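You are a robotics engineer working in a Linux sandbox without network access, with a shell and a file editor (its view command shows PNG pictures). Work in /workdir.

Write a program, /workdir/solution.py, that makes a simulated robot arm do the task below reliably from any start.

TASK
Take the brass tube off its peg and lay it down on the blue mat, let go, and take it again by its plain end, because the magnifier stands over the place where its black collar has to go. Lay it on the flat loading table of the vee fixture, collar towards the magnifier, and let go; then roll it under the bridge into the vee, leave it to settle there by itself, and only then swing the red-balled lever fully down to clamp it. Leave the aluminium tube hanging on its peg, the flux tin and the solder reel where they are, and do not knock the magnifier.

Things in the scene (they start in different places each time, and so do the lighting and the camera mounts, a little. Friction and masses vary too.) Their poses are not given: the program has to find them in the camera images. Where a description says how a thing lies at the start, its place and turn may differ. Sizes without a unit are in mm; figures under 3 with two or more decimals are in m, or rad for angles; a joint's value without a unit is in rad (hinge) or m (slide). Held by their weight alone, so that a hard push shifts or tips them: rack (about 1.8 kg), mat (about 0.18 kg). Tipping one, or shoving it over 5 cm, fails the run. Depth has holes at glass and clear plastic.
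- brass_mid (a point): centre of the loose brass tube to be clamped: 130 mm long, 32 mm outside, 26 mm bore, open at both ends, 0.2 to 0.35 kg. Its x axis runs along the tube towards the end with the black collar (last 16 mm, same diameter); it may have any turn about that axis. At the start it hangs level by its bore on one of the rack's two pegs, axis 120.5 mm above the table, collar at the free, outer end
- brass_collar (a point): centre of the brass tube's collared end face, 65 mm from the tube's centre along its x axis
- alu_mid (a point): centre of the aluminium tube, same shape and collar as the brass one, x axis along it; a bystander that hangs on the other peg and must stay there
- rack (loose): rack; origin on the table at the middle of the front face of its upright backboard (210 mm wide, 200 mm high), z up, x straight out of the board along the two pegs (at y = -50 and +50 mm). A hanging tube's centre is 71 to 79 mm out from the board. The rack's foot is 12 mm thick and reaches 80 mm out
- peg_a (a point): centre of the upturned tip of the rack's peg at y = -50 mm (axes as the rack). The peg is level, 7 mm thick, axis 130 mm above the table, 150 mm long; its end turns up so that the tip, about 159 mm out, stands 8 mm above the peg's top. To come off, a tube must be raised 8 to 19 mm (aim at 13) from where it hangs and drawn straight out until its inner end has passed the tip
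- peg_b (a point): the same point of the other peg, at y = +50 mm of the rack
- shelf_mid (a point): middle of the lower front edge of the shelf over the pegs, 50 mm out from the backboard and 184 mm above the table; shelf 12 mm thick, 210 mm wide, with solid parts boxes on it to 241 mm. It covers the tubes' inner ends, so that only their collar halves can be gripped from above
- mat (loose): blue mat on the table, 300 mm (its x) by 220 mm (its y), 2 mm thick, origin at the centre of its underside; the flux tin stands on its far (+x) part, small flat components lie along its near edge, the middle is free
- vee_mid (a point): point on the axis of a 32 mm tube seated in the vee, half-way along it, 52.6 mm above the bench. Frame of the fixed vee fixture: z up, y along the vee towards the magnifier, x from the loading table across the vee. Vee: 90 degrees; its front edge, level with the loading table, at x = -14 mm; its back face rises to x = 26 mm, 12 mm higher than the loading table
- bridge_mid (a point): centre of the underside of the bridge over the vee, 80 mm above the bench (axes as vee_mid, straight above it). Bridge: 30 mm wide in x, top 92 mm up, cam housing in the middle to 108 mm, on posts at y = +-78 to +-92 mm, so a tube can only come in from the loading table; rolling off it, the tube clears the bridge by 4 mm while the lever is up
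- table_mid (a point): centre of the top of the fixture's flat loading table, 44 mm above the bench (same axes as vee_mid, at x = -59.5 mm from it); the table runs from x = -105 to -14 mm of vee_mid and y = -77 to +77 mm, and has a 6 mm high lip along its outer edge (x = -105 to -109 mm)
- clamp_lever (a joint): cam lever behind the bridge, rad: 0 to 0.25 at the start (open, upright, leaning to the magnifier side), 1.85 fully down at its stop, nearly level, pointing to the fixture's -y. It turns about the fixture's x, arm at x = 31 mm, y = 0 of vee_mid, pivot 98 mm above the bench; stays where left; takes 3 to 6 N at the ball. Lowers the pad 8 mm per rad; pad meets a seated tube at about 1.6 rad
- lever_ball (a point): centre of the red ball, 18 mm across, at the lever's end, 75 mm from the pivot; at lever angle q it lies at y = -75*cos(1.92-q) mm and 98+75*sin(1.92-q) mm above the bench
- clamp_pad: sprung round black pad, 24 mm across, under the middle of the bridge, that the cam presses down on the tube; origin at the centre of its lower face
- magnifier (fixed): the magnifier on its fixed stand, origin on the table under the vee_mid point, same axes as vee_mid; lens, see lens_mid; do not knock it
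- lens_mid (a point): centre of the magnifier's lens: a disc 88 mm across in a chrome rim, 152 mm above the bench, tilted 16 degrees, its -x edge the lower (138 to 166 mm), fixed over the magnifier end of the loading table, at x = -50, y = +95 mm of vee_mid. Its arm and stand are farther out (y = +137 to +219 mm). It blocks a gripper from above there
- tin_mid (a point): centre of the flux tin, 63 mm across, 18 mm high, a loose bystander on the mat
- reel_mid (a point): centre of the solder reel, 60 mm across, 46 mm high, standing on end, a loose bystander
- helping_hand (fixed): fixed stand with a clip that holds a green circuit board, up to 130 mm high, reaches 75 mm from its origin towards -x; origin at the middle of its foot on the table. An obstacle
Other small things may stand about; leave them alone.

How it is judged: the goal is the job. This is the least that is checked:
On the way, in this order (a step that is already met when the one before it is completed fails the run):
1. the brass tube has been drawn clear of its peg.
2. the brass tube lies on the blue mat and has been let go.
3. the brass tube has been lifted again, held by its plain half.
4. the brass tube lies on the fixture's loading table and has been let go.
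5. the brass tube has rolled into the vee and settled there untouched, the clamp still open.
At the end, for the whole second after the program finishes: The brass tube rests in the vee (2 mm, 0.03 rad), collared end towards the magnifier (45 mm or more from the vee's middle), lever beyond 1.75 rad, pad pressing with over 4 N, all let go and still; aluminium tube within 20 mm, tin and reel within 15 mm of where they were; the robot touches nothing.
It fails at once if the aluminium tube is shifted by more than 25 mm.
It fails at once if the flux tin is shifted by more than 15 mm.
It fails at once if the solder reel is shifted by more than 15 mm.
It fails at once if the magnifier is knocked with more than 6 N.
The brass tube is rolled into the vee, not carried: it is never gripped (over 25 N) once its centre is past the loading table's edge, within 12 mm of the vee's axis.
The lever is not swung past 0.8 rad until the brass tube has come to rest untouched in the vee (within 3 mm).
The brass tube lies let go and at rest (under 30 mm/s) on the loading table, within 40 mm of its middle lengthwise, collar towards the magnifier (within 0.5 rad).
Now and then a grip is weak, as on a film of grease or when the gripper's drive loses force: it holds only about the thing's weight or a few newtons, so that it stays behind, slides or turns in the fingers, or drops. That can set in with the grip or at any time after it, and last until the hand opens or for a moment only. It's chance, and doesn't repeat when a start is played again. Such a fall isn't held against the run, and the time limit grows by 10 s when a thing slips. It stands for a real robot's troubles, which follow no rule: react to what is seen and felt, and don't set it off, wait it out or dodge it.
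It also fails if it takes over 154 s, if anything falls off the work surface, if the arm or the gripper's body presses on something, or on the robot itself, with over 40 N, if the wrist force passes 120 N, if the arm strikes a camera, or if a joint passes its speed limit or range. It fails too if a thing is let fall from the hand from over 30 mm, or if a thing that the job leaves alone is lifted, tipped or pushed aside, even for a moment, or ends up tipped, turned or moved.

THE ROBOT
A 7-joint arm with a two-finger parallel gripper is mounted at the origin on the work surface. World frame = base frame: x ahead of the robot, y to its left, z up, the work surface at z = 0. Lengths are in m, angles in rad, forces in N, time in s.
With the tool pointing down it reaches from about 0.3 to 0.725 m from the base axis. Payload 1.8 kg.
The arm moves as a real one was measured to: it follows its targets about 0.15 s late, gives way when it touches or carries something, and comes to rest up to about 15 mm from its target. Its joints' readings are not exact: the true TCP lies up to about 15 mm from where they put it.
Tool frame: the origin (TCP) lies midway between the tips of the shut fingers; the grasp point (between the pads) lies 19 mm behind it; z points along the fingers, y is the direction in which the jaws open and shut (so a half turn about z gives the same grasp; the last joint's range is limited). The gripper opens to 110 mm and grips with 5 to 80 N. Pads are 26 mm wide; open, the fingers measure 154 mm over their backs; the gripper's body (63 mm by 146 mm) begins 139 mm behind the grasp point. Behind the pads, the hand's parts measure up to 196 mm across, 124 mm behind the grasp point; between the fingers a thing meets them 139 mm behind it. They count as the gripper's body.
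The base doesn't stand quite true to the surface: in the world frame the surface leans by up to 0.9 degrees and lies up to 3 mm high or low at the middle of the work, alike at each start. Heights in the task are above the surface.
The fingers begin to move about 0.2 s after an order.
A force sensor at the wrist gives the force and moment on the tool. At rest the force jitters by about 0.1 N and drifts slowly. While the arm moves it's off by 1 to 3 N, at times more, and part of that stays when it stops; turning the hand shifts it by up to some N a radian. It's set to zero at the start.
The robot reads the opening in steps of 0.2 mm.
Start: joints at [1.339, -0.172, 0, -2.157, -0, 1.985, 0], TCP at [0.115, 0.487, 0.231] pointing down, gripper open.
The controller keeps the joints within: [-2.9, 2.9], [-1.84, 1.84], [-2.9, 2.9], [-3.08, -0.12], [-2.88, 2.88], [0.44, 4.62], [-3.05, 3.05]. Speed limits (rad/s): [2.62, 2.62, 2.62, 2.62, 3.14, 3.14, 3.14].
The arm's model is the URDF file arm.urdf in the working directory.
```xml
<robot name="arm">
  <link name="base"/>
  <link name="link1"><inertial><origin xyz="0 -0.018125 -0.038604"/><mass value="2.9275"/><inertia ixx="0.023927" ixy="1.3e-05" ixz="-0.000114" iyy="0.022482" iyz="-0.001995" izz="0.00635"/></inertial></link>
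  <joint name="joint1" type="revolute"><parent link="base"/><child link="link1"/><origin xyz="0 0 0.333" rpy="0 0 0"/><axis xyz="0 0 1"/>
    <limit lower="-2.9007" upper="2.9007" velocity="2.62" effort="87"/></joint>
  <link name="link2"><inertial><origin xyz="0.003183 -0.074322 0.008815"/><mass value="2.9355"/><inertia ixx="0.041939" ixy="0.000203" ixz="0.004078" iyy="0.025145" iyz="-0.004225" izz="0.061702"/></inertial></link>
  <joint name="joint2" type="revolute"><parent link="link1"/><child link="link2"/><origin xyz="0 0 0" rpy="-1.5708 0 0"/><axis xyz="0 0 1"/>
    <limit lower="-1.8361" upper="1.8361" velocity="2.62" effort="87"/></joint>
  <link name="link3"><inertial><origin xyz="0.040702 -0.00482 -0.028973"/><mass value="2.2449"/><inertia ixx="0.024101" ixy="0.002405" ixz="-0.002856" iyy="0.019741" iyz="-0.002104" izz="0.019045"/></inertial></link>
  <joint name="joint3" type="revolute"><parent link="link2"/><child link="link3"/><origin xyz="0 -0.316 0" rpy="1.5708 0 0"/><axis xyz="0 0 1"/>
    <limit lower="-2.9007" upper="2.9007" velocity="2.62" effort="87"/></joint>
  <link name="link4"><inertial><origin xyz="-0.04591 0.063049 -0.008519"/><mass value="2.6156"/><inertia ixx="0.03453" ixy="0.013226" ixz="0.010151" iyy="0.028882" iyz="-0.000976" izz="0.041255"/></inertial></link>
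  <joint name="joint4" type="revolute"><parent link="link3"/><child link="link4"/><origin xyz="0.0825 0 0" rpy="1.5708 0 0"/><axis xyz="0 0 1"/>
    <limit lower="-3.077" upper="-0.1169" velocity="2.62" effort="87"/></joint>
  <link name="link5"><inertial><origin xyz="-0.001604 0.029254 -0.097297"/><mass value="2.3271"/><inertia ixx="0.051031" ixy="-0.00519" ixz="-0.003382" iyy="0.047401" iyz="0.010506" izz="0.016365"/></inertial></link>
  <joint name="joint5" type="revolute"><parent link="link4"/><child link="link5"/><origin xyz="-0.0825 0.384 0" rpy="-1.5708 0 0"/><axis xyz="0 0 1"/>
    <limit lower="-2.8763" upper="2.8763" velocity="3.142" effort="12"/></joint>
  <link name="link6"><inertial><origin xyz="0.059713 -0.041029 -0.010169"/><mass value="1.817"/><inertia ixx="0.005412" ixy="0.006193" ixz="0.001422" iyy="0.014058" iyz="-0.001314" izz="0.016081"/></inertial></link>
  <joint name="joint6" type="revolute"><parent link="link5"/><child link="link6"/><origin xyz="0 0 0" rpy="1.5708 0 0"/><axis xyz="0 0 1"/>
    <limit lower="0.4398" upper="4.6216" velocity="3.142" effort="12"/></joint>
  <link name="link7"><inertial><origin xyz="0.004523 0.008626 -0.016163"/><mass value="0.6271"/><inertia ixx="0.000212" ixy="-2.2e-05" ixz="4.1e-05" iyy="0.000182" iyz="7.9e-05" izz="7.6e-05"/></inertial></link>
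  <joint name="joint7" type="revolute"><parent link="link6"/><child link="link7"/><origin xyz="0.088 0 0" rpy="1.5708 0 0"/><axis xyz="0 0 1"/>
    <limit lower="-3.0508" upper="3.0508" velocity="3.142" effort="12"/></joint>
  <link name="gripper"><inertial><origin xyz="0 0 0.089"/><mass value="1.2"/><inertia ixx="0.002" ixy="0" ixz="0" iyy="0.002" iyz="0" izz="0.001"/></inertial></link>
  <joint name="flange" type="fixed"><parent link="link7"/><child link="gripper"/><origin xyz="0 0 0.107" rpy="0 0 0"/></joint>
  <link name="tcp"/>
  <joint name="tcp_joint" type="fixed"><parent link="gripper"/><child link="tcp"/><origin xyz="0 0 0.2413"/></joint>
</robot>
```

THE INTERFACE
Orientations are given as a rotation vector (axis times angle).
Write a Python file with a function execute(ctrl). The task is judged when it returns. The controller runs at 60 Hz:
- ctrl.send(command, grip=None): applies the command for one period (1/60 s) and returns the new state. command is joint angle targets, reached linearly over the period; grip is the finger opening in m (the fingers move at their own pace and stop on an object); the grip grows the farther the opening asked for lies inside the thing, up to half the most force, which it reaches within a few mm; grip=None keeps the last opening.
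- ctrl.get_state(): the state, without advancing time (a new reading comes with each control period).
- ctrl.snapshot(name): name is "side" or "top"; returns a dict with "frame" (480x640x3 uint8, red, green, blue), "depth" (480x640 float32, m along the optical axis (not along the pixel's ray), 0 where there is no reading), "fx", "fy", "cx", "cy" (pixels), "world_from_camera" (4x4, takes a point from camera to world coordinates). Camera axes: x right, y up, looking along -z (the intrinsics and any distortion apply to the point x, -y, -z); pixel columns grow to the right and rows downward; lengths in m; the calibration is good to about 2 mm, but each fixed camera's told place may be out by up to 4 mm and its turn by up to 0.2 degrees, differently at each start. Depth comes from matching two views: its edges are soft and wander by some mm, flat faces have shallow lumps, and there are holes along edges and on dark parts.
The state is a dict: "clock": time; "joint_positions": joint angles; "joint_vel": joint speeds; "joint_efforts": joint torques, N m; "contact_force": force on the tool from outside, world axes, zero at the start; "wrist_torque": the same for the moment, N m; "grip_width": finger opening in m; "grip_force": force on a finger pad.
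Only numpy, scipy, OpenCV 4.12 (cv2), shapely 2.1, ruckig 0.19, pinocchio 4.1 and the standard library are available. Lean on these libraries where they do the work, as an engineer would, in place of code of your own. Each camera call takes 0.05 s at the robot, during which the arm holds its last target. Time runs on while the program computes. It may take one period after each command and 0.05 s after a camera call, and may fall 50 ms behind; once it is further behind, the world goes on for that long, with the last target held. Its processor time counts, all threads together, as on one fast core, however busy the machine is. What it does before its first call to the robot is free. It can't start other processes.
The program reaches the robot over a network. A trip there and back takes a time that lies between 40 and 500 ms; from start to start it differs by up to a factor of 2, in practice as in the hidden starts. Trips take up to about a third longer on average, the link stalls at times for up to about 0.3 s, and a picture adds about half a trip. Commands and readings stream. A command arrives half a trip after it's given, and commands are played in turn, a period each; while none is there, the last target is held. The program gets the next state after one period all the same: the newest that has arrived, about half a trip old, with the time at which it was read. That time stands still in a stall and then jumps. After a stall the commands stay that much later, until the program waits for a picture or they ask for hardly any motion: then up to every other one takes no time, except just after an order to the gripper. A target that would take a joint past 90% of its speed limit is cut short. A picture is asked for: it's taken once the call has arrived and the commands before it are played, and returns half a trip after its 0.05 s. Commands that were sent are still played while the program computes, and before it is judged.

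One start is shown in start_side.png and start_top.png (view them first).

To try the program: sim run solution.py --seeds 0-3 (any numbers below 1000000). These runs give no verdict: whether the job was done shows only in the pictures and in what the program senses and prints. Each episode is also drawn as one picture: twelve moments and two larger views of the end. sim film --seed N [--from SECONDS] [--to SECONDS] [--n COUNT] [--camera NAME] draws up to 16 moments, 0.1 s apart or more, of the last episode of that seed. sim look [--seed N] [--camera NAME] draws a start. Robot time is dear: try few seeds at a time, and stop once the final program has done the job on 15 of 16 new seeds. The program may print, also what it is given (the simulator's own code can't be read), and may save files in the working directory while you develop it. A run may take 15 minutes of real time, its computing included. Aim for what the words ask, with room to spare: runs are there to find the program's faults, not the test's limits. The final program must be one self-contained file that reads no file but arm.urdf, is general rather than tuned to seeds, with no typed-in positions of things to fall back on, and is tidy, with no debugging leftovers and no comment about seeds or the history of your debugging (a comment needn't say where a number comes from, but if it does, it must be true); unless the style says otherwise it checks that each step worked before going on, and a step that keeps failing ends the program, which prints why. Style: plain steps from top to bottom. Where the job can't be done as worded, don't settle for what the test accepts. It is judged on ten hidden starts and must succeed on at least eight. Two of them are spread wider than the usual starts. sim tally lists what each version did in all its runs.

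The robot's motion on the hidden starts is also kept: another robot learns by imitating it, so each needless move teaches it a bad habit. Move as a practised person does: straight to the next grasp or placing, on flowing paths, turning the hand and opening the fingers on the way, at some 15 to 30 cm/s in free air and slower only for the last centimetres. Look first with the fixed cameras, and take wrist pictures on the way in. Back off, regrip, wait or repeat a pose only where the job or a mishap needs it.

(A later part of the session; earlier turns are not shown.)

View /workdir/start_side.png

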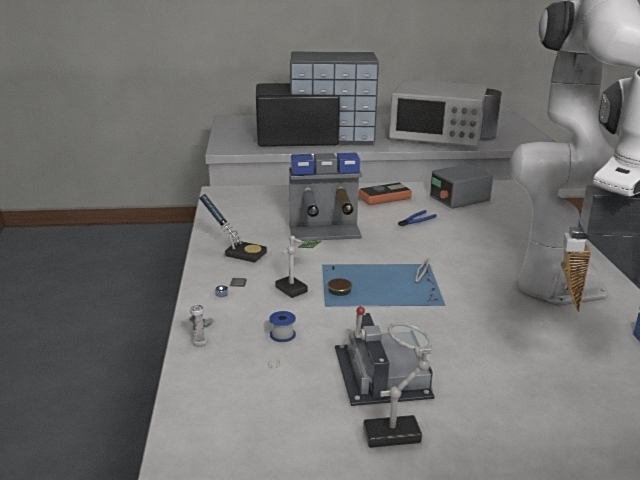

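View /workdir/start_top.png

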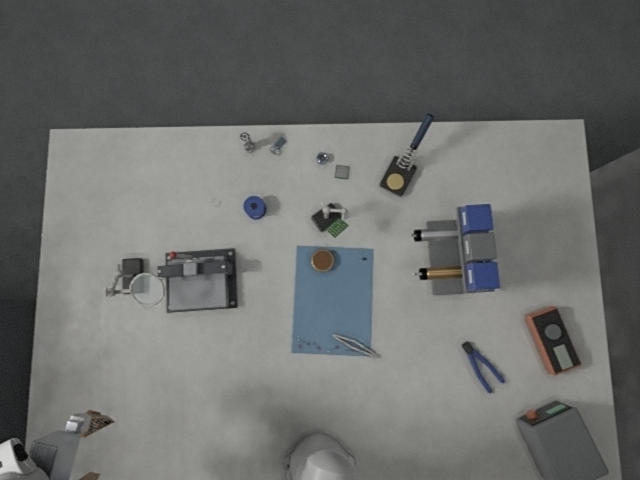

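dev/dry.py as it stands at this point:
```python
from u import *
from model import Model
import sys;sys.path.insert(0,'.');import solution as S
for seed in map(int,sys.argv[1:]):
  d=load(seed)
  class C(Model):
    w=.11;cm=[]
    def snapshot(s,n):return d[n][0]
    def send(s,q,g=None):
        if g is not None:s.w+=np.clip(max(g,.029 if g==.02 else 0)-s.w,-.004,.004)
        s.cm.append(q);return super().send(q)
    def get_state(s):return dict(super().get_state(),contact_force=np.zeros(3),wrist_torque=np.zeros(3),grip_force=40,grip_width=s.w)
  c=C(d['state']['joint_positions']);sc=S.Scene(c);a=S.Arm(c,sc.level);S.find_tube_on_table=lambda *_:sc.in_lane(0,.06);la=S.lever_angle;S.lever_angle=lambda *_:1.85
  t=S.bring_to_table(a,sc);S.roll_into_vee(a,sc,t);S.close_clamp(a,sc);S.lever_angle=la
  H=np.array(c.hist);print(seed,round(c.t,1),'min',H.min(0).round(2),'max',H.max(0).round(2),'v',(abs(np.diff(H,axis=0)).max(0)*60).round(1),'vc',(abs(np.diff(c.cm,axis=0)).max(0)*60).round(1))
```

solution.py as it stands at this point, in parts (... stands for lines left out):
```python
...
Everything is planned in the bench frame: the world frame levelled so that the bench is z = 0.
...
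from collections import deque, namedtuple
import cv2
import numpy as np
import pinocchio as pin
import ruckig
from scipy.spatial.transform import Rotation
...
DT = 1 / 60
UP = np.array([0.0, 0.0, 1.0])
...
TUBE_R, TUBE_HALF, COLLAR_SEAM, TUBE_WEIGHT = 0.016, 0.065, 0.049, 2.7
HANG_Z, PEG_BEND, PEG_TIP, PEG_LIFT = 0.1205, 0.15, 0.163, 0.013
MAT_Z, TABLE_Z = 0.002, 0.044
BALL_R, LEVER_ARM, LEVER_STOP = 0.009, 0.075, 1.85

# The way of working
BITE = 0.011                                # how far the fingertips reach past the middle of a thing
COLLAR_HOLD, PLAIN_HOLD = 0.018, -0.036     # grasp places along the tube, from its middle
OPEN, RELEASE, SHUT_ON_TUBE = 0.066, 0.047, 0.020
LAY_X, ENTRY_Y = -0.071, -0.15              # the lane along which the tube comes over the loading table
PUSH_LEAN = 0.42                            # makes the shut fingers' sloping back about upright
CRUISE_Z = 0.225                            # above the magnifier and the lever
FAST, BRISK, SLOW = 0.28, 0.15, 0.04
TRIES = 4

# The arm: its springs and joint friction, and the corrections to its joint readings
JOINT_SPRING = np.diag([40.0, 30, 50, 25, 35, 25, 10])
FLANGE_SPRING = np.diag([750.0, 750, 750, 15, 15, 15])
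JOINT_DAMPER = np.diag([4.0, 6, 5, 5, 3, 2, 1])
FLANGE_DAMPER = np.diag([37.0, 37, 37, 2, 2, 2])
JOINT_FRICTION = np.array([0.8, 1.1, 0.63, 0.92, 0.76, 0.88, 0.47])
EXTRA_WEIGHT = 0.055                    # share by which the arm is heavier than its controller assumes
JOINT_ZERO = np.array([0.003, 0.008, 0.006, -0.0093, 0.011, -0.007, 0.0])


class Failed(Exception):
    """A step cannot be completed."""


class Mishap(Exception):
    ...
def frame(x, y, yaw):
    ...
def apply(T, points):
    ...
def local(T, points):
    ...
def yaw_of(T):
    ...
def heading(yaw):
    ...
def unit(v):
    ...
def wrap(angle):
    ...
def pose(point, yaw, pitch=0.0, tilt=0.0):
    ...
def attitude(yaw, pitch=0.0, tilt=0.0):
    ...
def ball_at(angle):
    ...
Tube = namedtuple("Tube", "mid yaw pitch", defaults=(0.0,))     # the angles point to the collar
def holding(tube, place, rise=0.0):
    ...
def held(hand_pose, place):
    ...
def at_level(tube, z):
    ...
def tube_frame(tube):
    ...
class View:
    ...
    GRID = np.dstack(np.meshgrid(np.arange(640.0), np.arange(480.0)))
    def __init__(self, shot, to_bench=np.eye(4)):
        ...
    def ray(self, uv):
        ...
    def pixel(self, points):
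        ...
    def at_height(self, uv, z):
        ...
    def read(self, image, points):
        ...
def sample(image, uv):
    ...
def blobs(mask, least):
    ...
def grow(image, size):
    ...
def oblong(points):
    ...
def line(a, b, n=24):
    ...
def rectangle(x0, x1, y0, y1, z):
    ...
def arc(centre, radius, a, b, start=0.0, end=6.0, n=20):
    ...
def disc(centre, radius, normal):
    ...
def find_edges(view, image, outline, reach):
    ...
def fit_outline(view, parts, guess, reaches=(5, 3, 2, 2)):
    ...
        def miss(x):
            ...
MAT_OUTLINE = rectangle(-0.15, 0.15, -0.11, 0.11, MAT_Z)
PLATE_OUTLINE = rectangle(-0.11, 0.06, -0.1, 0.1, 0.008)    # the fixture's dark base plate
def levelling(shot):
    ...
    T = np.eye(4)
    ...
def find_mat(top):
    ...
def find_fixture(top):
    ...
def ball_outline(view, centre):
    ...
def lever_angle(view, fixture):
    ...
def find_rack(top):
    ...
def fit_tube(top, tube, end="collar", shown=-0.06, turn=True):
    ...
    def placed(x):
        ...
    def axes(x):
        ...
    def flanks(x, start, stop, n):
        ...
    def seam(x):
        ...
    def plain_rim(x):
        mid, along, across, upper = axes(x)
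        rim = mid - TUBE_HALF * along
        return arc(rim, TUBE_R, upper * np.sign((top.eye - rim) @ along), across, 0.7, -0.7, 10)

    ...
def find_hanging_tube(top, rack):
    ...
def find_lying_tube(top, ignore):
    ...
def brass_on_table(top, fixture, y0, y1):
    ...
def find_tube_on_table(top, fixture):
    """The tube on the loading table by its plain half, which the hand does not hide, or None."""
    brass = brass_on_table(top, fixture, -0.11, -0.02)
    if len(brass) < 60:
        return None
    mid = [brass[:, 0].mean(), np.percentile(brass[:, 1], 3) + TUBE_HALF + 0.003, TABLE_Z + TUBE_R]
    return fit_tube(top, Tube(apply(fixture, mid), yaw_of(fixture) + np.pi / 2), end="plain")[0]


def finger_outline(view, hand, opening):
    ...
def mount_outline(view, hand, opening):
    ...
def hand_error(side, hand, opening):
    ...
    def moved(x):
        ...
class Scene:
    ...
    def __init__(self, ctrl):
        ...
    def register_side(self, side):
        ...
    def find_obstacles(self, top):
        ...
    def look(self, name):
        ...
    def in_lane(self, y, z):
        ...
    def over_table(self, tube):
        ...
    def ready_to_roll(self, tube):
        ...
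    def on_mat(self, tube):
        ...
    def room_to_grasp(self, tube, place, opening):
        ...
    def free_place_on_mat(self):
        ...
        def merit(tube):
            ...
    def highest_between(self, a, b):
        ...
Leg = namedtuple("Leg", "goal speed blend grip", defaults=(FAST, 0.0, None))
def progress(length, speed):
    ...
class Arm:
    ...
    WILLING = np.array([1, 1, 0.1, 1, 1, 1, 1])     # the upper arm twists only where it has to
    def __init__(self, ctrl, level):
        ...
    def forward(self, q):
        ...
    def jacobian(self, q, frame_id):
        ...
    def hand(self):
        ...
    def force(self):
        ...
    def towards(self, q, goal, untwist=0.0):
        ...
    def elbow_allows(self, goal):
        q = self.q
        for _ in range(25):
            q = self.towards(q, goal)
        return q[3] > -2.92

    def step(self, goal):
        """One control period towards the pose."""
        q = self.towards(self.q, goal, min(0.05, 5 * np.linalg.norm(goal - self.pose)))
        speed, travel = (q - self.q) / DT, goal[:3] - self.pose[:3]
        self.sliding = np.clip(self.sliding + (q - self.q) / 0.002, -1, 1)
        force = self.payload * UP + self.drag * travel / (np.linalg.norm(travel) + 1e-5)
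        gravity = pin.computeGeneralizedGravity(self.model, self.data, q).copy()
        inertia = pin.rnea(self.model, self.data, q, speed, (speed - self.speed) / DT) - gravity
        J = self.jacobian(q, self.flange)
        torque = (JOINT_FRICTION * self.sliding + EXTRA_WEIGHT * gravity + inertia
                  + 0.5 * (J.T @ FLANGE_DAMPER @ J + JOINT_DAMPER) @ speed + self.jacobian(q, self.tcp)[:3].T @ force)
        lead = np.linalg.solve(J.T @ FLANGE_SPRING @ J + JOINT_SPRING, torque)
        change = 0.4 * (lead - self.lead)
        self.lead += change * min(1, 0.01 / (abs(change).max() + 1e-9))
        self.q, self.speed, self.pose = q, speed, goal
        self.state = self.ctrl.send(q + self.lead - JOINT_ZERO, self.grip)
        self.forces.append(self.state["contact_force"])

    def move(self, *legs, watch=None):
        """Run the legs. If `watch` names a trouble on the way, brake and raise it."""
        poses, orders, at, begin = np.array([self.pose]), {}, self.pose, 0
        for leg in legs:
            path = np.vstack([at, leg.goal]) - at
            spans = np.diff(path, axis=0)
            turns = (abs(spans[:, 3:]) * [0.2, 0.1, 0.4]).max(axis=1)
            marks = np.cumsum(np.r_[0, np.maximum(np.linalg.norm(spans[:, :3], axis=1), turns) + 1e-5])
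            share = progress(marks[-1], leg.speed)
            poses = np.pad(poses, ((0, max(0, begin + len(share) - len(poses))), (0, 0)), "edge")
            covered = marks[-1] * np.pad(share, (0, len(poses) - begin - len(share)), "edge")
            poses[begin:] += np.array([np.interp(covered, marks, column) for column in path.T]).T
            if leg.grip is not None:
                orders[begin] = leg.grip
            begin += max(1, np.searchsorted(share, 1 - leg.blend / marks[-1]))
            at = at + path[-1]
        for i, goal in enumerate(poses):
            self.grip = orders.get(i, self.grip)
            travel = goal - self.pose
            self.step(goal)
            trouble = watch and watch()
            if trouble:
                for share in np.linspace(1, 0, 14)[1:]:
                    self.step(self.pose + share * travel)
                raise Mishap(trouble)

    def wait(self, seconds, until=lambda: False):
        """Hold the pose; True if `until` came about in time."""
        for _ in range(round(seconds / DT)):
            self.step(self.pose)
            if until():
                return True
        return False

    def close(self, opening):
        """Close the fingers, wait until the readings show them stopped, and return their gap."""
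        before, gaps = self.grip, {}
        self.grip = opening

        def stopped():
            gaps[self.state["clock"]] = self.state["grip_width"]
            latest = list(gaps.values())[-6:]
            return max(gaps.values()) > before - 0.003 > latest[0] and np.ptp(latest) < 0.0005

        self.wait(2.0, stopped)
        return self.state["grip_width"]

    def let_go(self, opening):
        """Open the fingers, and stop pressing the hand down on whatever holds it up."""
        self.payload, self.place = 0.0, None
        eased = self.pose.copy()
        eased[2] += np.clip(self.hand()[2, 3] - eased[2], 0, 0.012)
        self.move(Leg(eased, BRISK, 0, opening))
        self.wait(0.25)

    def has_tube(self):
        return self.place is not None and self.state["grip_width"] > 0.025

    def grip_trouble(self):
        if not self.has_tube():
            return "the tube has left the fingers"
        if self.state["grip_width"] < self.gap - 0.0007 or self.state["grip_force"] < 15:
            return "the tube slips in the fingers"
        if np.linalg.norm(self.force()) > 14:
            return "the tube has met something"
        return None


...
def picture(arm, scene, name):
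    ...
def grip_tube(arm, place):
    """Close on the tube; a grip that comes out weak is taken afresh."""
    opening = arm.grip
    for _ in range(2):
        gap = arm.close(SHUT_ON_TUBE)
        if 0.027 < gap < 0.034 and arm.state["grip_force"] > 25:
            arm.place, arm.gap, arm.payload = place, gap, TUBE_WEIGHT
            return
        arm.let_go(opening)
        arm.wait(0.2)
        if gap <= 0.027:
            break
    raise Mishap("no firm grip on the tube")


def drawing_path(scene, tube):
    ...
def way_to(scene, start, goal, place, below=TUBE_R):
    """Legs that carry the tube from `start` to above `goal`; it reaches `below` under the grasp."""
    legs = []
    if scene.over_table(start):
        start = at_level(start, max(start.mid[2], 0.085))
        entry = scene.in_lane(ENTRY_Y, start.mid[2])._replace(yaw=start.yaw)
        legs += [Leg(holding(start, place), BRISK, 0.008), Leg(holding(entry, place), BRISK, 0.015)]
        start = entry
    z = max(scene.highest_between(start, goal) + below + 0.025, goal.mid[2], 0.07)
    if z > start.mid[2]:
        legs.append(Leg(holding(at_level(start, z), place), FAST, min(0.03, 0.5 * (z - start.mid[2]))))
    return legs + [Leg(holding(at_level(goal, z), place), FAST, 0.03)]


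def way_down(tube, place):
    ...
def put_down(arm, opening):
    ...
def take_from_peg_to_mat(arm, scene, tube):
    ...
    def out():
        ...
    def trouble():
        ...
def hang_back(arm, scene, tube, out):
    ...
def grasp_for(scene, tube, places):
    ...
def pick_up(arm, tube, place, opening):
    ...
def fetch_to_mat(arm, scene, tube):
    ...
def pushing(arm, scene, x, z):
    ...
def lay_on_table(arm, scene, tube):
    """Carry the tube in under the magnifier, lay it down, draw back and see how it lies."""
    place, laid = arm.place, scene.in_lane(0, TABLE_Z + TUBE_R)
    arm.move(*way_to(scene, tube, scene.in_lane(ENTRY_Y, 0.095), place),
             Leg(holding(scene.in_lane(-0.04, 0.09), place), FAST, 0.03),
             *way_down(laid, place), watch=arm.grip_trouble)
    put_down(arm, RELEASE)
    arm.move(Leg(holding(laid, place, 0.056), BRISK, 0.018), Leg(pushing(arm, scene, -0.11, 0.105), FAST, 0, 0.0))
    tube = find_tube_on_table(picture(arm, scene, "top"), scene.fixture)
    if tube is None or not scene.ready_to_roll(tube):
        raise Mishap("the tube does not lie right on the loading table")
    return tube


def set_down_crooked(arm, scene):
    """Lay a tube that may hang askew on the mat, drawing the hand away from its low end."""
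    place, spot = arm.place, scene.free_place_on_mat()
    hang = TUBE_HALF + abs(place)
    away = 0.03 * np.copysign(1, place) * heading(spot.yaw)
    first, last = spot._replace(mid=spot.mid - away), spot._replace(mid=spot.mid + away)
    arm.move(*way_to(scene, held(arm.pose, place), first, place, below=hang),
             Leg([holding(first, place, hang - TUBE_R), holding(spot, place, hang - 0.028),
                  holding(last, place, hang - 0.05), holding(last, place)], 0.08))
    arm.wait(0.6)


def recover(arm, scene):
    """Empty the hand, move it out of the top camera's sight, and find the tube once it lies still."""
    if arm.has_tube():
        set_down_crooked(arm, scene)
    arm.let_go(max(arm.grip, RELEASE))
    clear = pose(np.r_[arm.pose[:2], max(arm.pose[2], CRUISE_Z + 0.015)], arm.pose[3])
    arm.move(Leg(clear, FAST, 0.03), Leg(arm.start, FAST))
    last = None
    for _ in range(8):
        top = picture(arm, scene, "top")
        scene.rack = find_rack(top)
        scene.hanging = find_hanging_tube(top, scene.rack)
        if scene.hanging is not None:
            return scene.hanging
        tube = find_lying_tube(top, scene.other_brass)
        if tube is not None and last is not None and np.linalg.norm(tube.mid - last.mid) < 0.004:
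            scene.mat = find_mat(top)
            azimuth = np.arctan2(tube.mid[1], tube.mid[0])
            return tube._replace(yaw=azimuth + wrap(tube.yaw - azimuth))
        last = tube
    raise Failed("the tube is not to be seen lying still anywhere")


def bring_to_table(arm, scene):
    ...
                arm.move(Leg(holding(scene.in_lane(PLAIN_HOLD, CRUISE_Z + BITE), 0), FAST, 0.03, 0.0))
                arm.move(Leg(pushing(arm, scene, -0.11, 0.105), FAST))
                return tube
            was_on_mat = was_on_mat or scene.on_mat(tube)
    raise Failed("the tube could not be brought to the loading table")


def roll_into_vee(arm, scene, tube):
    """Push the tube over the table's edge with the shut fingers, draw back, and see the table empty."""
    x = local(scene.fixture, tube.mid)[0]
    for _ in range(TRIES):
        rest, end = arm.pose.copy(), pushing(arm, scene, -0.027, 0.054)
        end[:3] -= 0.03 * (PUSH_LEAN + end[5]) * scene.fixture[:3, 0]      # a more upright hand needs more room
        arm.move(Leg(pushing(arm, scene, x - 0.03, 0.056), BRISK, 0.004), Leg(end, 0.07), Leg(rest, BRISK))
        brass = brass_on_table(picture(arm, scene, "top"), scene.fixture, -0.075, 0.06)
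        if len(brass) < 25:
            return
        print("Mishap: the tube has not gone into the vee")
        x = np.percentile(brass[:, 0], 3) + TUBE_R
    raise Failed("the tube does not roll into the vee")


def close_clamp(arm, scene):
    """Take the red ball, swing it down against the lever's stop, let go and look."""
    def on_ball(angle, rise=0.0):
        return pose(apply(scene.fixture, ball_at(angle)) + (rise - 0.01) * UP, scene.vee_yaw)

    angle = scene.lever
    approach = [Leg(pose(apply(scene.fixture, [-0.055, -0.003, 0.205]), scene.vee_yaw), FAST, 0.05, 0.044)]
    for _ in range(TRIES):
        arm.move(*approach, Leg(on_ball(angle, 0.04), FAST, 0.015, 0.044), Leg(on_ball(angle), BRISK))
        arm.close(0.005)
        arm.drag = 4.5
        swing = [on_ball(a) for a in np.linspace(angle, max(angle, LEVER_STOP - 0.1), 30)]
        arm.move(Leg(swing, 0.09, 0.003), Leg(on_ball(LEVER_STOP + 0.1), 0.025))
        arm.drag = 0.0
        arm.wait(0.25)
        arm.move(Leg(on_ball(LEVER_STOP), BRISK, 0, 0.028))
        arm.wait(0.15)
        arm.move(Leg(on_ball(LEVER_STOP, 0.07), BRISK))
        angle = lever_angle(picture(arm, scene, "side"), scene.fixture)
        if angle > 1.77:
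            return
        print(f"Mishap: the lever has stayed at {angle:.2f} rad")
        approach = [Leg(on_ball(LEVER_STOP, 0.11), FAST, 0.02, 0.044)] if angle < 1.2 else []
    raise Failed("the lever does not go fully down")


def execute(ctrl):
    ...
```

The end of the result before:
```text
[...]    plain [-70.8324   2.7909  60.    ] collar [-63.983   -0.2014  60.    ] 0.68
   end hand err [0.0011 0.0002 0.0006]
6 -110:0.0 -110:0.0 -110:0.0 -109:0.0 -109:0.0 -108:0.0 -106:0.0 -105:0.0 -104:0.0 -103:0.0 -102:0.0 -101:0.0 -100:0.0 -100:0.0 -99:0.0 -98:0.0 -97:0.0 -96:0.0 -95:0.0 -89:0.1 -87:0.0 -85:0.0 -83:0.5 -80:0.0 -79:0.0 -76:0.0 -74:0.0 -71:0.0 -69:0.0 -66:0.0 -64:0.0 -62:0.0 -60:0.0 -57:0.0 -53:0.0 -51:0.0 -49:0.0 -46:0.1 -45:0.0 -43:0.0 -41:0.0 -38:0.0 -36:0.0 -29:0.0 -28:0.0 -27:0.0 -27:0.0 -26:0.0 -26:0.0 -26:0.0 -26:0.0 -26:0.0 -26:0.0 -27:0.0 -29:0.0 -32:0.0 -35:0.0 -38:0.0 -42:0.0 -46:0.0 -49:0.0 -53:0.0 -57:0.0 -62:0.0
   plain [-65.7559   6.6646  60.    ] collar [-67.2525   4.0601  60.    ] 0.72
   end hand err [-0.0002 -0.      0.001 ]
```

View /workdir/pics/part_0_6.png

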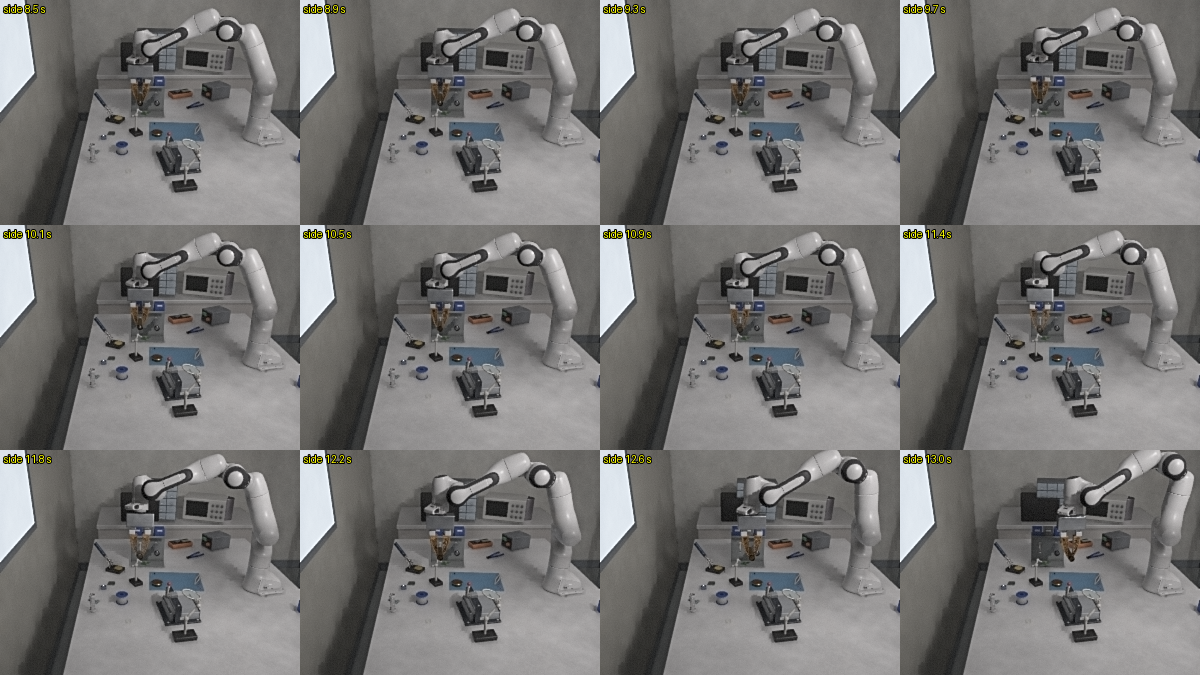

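```bash
cd /workdir; python - <<'E'
s=open('solution.py').read()
def R(a,b):
    global s
    assert a in s,a
    s=s.replace(a,b)
def cut(a,b,new):
    global s
    i=s.index(a);j=s.index(b,i) if b else len(s);s=s[:i]+new+s[j:]
R("[0.003, 0.008,","[0.001, 0.008,")
R("0.066, 0.047, 0.020","0.066, 0.047, 0.016")
R("PUSH_LEAN = 0.42 ","PUSH_LEAN = 0.35 ")
R("q[3] > -2.92","q[3] > -2.95")
R("rim = mid - TUBE_HALF * along","rim = mid - (TUBE_HALF - 0.0015) * along       # the colour fades a little short of the end")
R("[0.2, 0.1, 0.4]","[0.2, 0.15, 0.4]")
R('''        self.state = self.ctrl.send(q + self.lead - JOINT_ZERO, self.grip)
        self.forces.append(self.state["contact_force"])
''','''        state = self.ctrl.send(q + self.lead - JOINT_ZERO, self.grip)
        if state["clock"] > self.state["clock"]:
            self.forces.append(state["contact_force"])
        self.state = state
''')
cut('    def close(self','    def let_go','''    def close(self, opening):
        """Close the fingers gently, wait until the readings show them stopped, and return their gap."""
        wide, gaps = self.grip, deque(maxlen=6)
        for _ in range(150):
            clock, self.grip = self.state["clock"], max(opening, self.grip - 0.13 * DT)
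            self.step(self.pose)
            if self.state["clock"] > clock:
                gaps.append(self.state["grip_width"])
            if len(gaps) == gaps.maxlen and gaps[0] < wide - 0.005 and np.ptp(gaps) < 0.0005 and self.grip == opening:
                break
        return self.state["grip_width"]

''')
R('self.state["grip_width"] > 0.025','self.state["grip_width"] > 0.022')
R('self.state["grip_force"] < 15','self.state["grip_force"] < 25')
R("0.027 < gap < 0.034","0.024 < gap < 0.034");R("gap <= 0.027","gap <= 0.024")
R("    if z > start.mid[2]:","    if z > start.mid[2] + 0.01:")
R("scene.in_lane(0, TABLE_Z + TUBE_R)\n    arm.move","scene.in_lane(-0.002, TABLE_Z + TUBE_R)\n    arm.move")
cut('def set_down_crooked','    clear = pose(','''def set_down_crooked(arm, scene):
    """Lay a tube that may hang askew on the mat, drawing the hand away from its low end."""
    place, spot = arm.place, scene.free_place_on_mat()
    now, hang = held(arm.pose, place), TUBE_HALF + abs(place)
    if np.linalg.norm(now.mid - spot.mid) < 0.05:
        arm.move(*way_down(spot, place))
    else:
        away = np.copysign(0.03, place) * heading(spot.yaw)
        first, spot = spot._replace(mid=spot.mid - away), spot._replace(mid=spot.mid + away)
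        slant = [holding(first, place, hang - TUBE_R), holding(first._replace(mid=first.mid + away), place, hang - 0.028),
                 holding(spot, place, hang - 0.05), holding(spot, place, 0.01)]
        arm.move(*way_to(scene, now, first, place, below=hang), Leg(slant, 0.08, 0.004), *way_down(spot, place))
    put_down(arm, OPEN)
    return spot


def recover(arm, scene):
    """Return where the tube is, with the hand empty.

    A tube still in the hand is laid on the mat. Otherwise the arm leaves the top camera's sight
    and the tube is looked for until it lies still.
    """
    if arm.has_tube():
        try:
            return set_down_crooked(arm, scene)
        except Mishap as trouble:
            print(f"Mishap: {trouble}")
    arm.let_go(max(arm.grip, RELEASE))
''')
cut('def roll_into_vee','        brass = brass_on','''def roll_into_vee(arm, scene, tube):
    """Set the tube rolling with a tap of the shut fingers, follow it to the edge, draw back and look."""
    x = local(scene.fixture, tube.mid)[0]
    for _ in range(TRIES):
        rest, end = arm.pose.copy(), pushing(arm, scene, -0.029, 0.054)
        end[:3] -= 0.03 * (PUSH_LEAN + end[5]) * scene.fixture[:3, 0]      # a more upright hand needs more room
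        arm.move(Leg(pushing(arm, scene, x - 0.037, 0.056), BRISK, 0.004),
                 Leg(pushing(arm, scene, min(x - 0.011, -0.04), 0.055), BRISK, 0.003), Leg(end, 0.045), Leg(rest, BRISK))
''')
R("FAST, 0.05, 0.044)]","FAST, 0.05, 0.04)]");R("0.015, 0.044)","0.015, 0.04)");R("0.02, 0.044)]","0.02, 0.04)]")
R("arm.close(0.005)","arm.close(0.003)")
open('solution.py','w').write(s)
E
sed -i 's/if g==.02 else/if .015<g<.03 and s.sub else/; s/w=.11;cm=\[\]/w=.11;cm=[];sub=True/' dev/dry.py; python dev/dry.py 1 7
cat > dev/fault.sh <<'E'
# usage: fault.sh seed grip_index start duration cmd mask
cd /workdir; cat solution.py dev/wrap.txt > dev/logged.py; cat >> dev/logged.py <<F
_n=[0,None,False]
def FAULT(a,g):
    held=a.place is not None or a.drag>0
    if held and not _n[2]:_n[0]+=1;_n[1]=0
    _n[2]=held
    if held:_n[1]+=1/60
    on=held and _n[0]==$2 and $3<_n[1]<$3+$4
    return $5 if on else g
if $6:
    def _gt(self,f=Arm.grip_trouble):
        self.state=dict(self.state,grip_force=40.);return f(self)
    Arm.grip_trouble=_gt
F
sim run dev/logged.py --seeds $1 > dev/out.txt 2>&1
awk '/^seed [0-9]+:/{s=$2;sub(":","",s)} /LOG/{system("mv "$2" data/r"s".pkl");next} {print}' dev/out.txt
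E
sh dev/fault.sh 4 2 0.9 9 0.0318 1; sh dev/fault.sh 5 1 1.6 9 0.0318 1
```

```text
1 27.4 min [-0.63 -0.84 -0.11 -2.94 -0.16  1.85 -2.41] max [ 1.34  0.34  0.02 -1.89  0.    3.05 -0.  ] v [0.9 0.7 0.1 1.  0.3 0.9 1. ] vc [0.9 0.8 0.3 1.  0.6 1.  1. ]
7 27.5 min [-0.4  -0.63 -0.09 -2.57 -0.65  1.92 -1.9 ] max [ 1.34  0.41  0.02 -1.53  0.    2.75 -0.  ] v [0.7 0.6 0.1 1.1 1.  1.1 1.1] vc [0.7 0.6 0.2 1.1 1.1 1.2 1.2]
seed 4: ran (36.97 s, 0.2 s of it while the program computed)
  peaks (forces smoothed over 0.04 s; joint_speed as a share of its limit): {'wrist_N': 5.69, 'joint_speed': 0.4}
  printed:
    6.8 hand_error [-0.3  0.  -6.1] | trk [-1.1  0.7  0. ] F [ 0.5 -1.1  0.5] w 66.0 0
    8.8 close  | trk [-0.4  0.3  0.3] F [0.1 0.2 0.3] w 29.1 40
    14.6 let_go z 7.0 | trk [-0.2  0.7 -0. ] F [-0.1 -0.1  1.8] w 29.1 40
    17.1 close  | trk [-0.7  0.5  0.3] F [-0.1  0.2  1. ] w 29.1 40
    21.4 let_go z 58.8 | trk [ -1.1   1.3 -11.8] F [0.1 0.  0. ] w 31.8 0
    24.2 brass_on_table 0 | trk [-0.1  1.1  0.1] F [ 1.2 -0.6  0.2] w 0.5 0
    24.2 find_tube_on_table None | trk [-0.1  1.1  0.1] F [ 1.2 -0.6  0.2] w 0.5 0
    Mishap: the tube does not lie right on the loading table
    24.5 let_go z 105.1 | trk [-0.1  1.1  0. ] F [-0.1 -0.1 -0.2] w 0.5 0
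    Stopped: the tube is not to be seen lying still anywhere.
seed 4 drawn, picture: /workdir/pics/film_26_4.png
1 run
seed 5: ran (59.28 s, 0.26 s of it while the program computed)
  peaks (forces smoothed over 0.04 s; joint_speed as a share of its limit): {'wrist_N': 12.05, 'joint_speed': 0.43}
  printed:
    7.0 hand_error [-1.1  0.1 -2.6] | trk [-1.4  0.9  0.7] F [ 0.2  0.2 -0.2] w 66.0 0
    9.0 close  | trk [-0.8  0.7  0.8] F [-0.  -0.   0.4] w 29.1 40
    14.1 let_go z 16.7 | trk [ -1.4   1.  -11.7] F [-0.1 -0.2  0.1] w 32.3 0
    16.8 close  | trk [-1.5  0.1  0.5] F [-0.  -0.2 -0. ] w 16.1 0
    17.2 let_go z 7.5 | trk [-1.5  0.1  0. ] F [ 0.  -0.2  0. ] w 16.1 0
    Mishap: no firm grip on the tube
    17.7 let_go z 7.5 | trk [-1.6  0.1 -0. ] F [-0.  -0.2  0. ] w 63.4 0
    24.2 recover (array([ 0.5463, -0.2719,  0.0165]), np.float64(1.55)) | trk [-0.   4.5 -0.1] F [ 0.1 -0.1 -0.1] w 66.0 0
    30.5 close  | trk [-1.4  0.5  0.7] F [-0.3  0.1  0.8] w 29.1 40
    34.9 let_go z 16.7 | trk [-0.1  1.5 -9.5] F [-0.2  0.7  1.9] w 29.1 40
    37.5 close  | trk [-0.8  0.1  0.2] F [-0.2 -0.3  0.4] w 29.1 40
    42.0 let_go z 48.7 | trk [-0.3  1.8 -0. ] F [-0.4 -0.4  1.9] w 29.1 40
    44.8 brass_on_table 418 | trk [-0.   0.6 -0.2] F [-0.3  0.1  0.1] w 0.5 0
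    44.8 find_tube_on_table (array([-68.2,   0.5,  60. ]), np.float64(0.003), 'lean -0.35') | trk [-0.   0.6 -0.2] F [-0.3  0.1  0.1] w 0.5 0
    49.3 brass_on_table 0 | trk [ 0.1  0.6 -0.1] F [-0.2 -0.3  0.1] w 0.5 0
    52.4 close  | trk [-2.2  0.7 -0.1] F [-2.5 -1.4  2. ] w 12.7 40
    57.6 lever_angle 1.895 | trk [-1.4  2.8  0.6] F [-0.4  0.4 -0.9] w 28.0 0
    Done: the brass tube is clamped in the vee.
seed 5 drawn, picture: /workdir/pics/film_27_5.png
1 run
```

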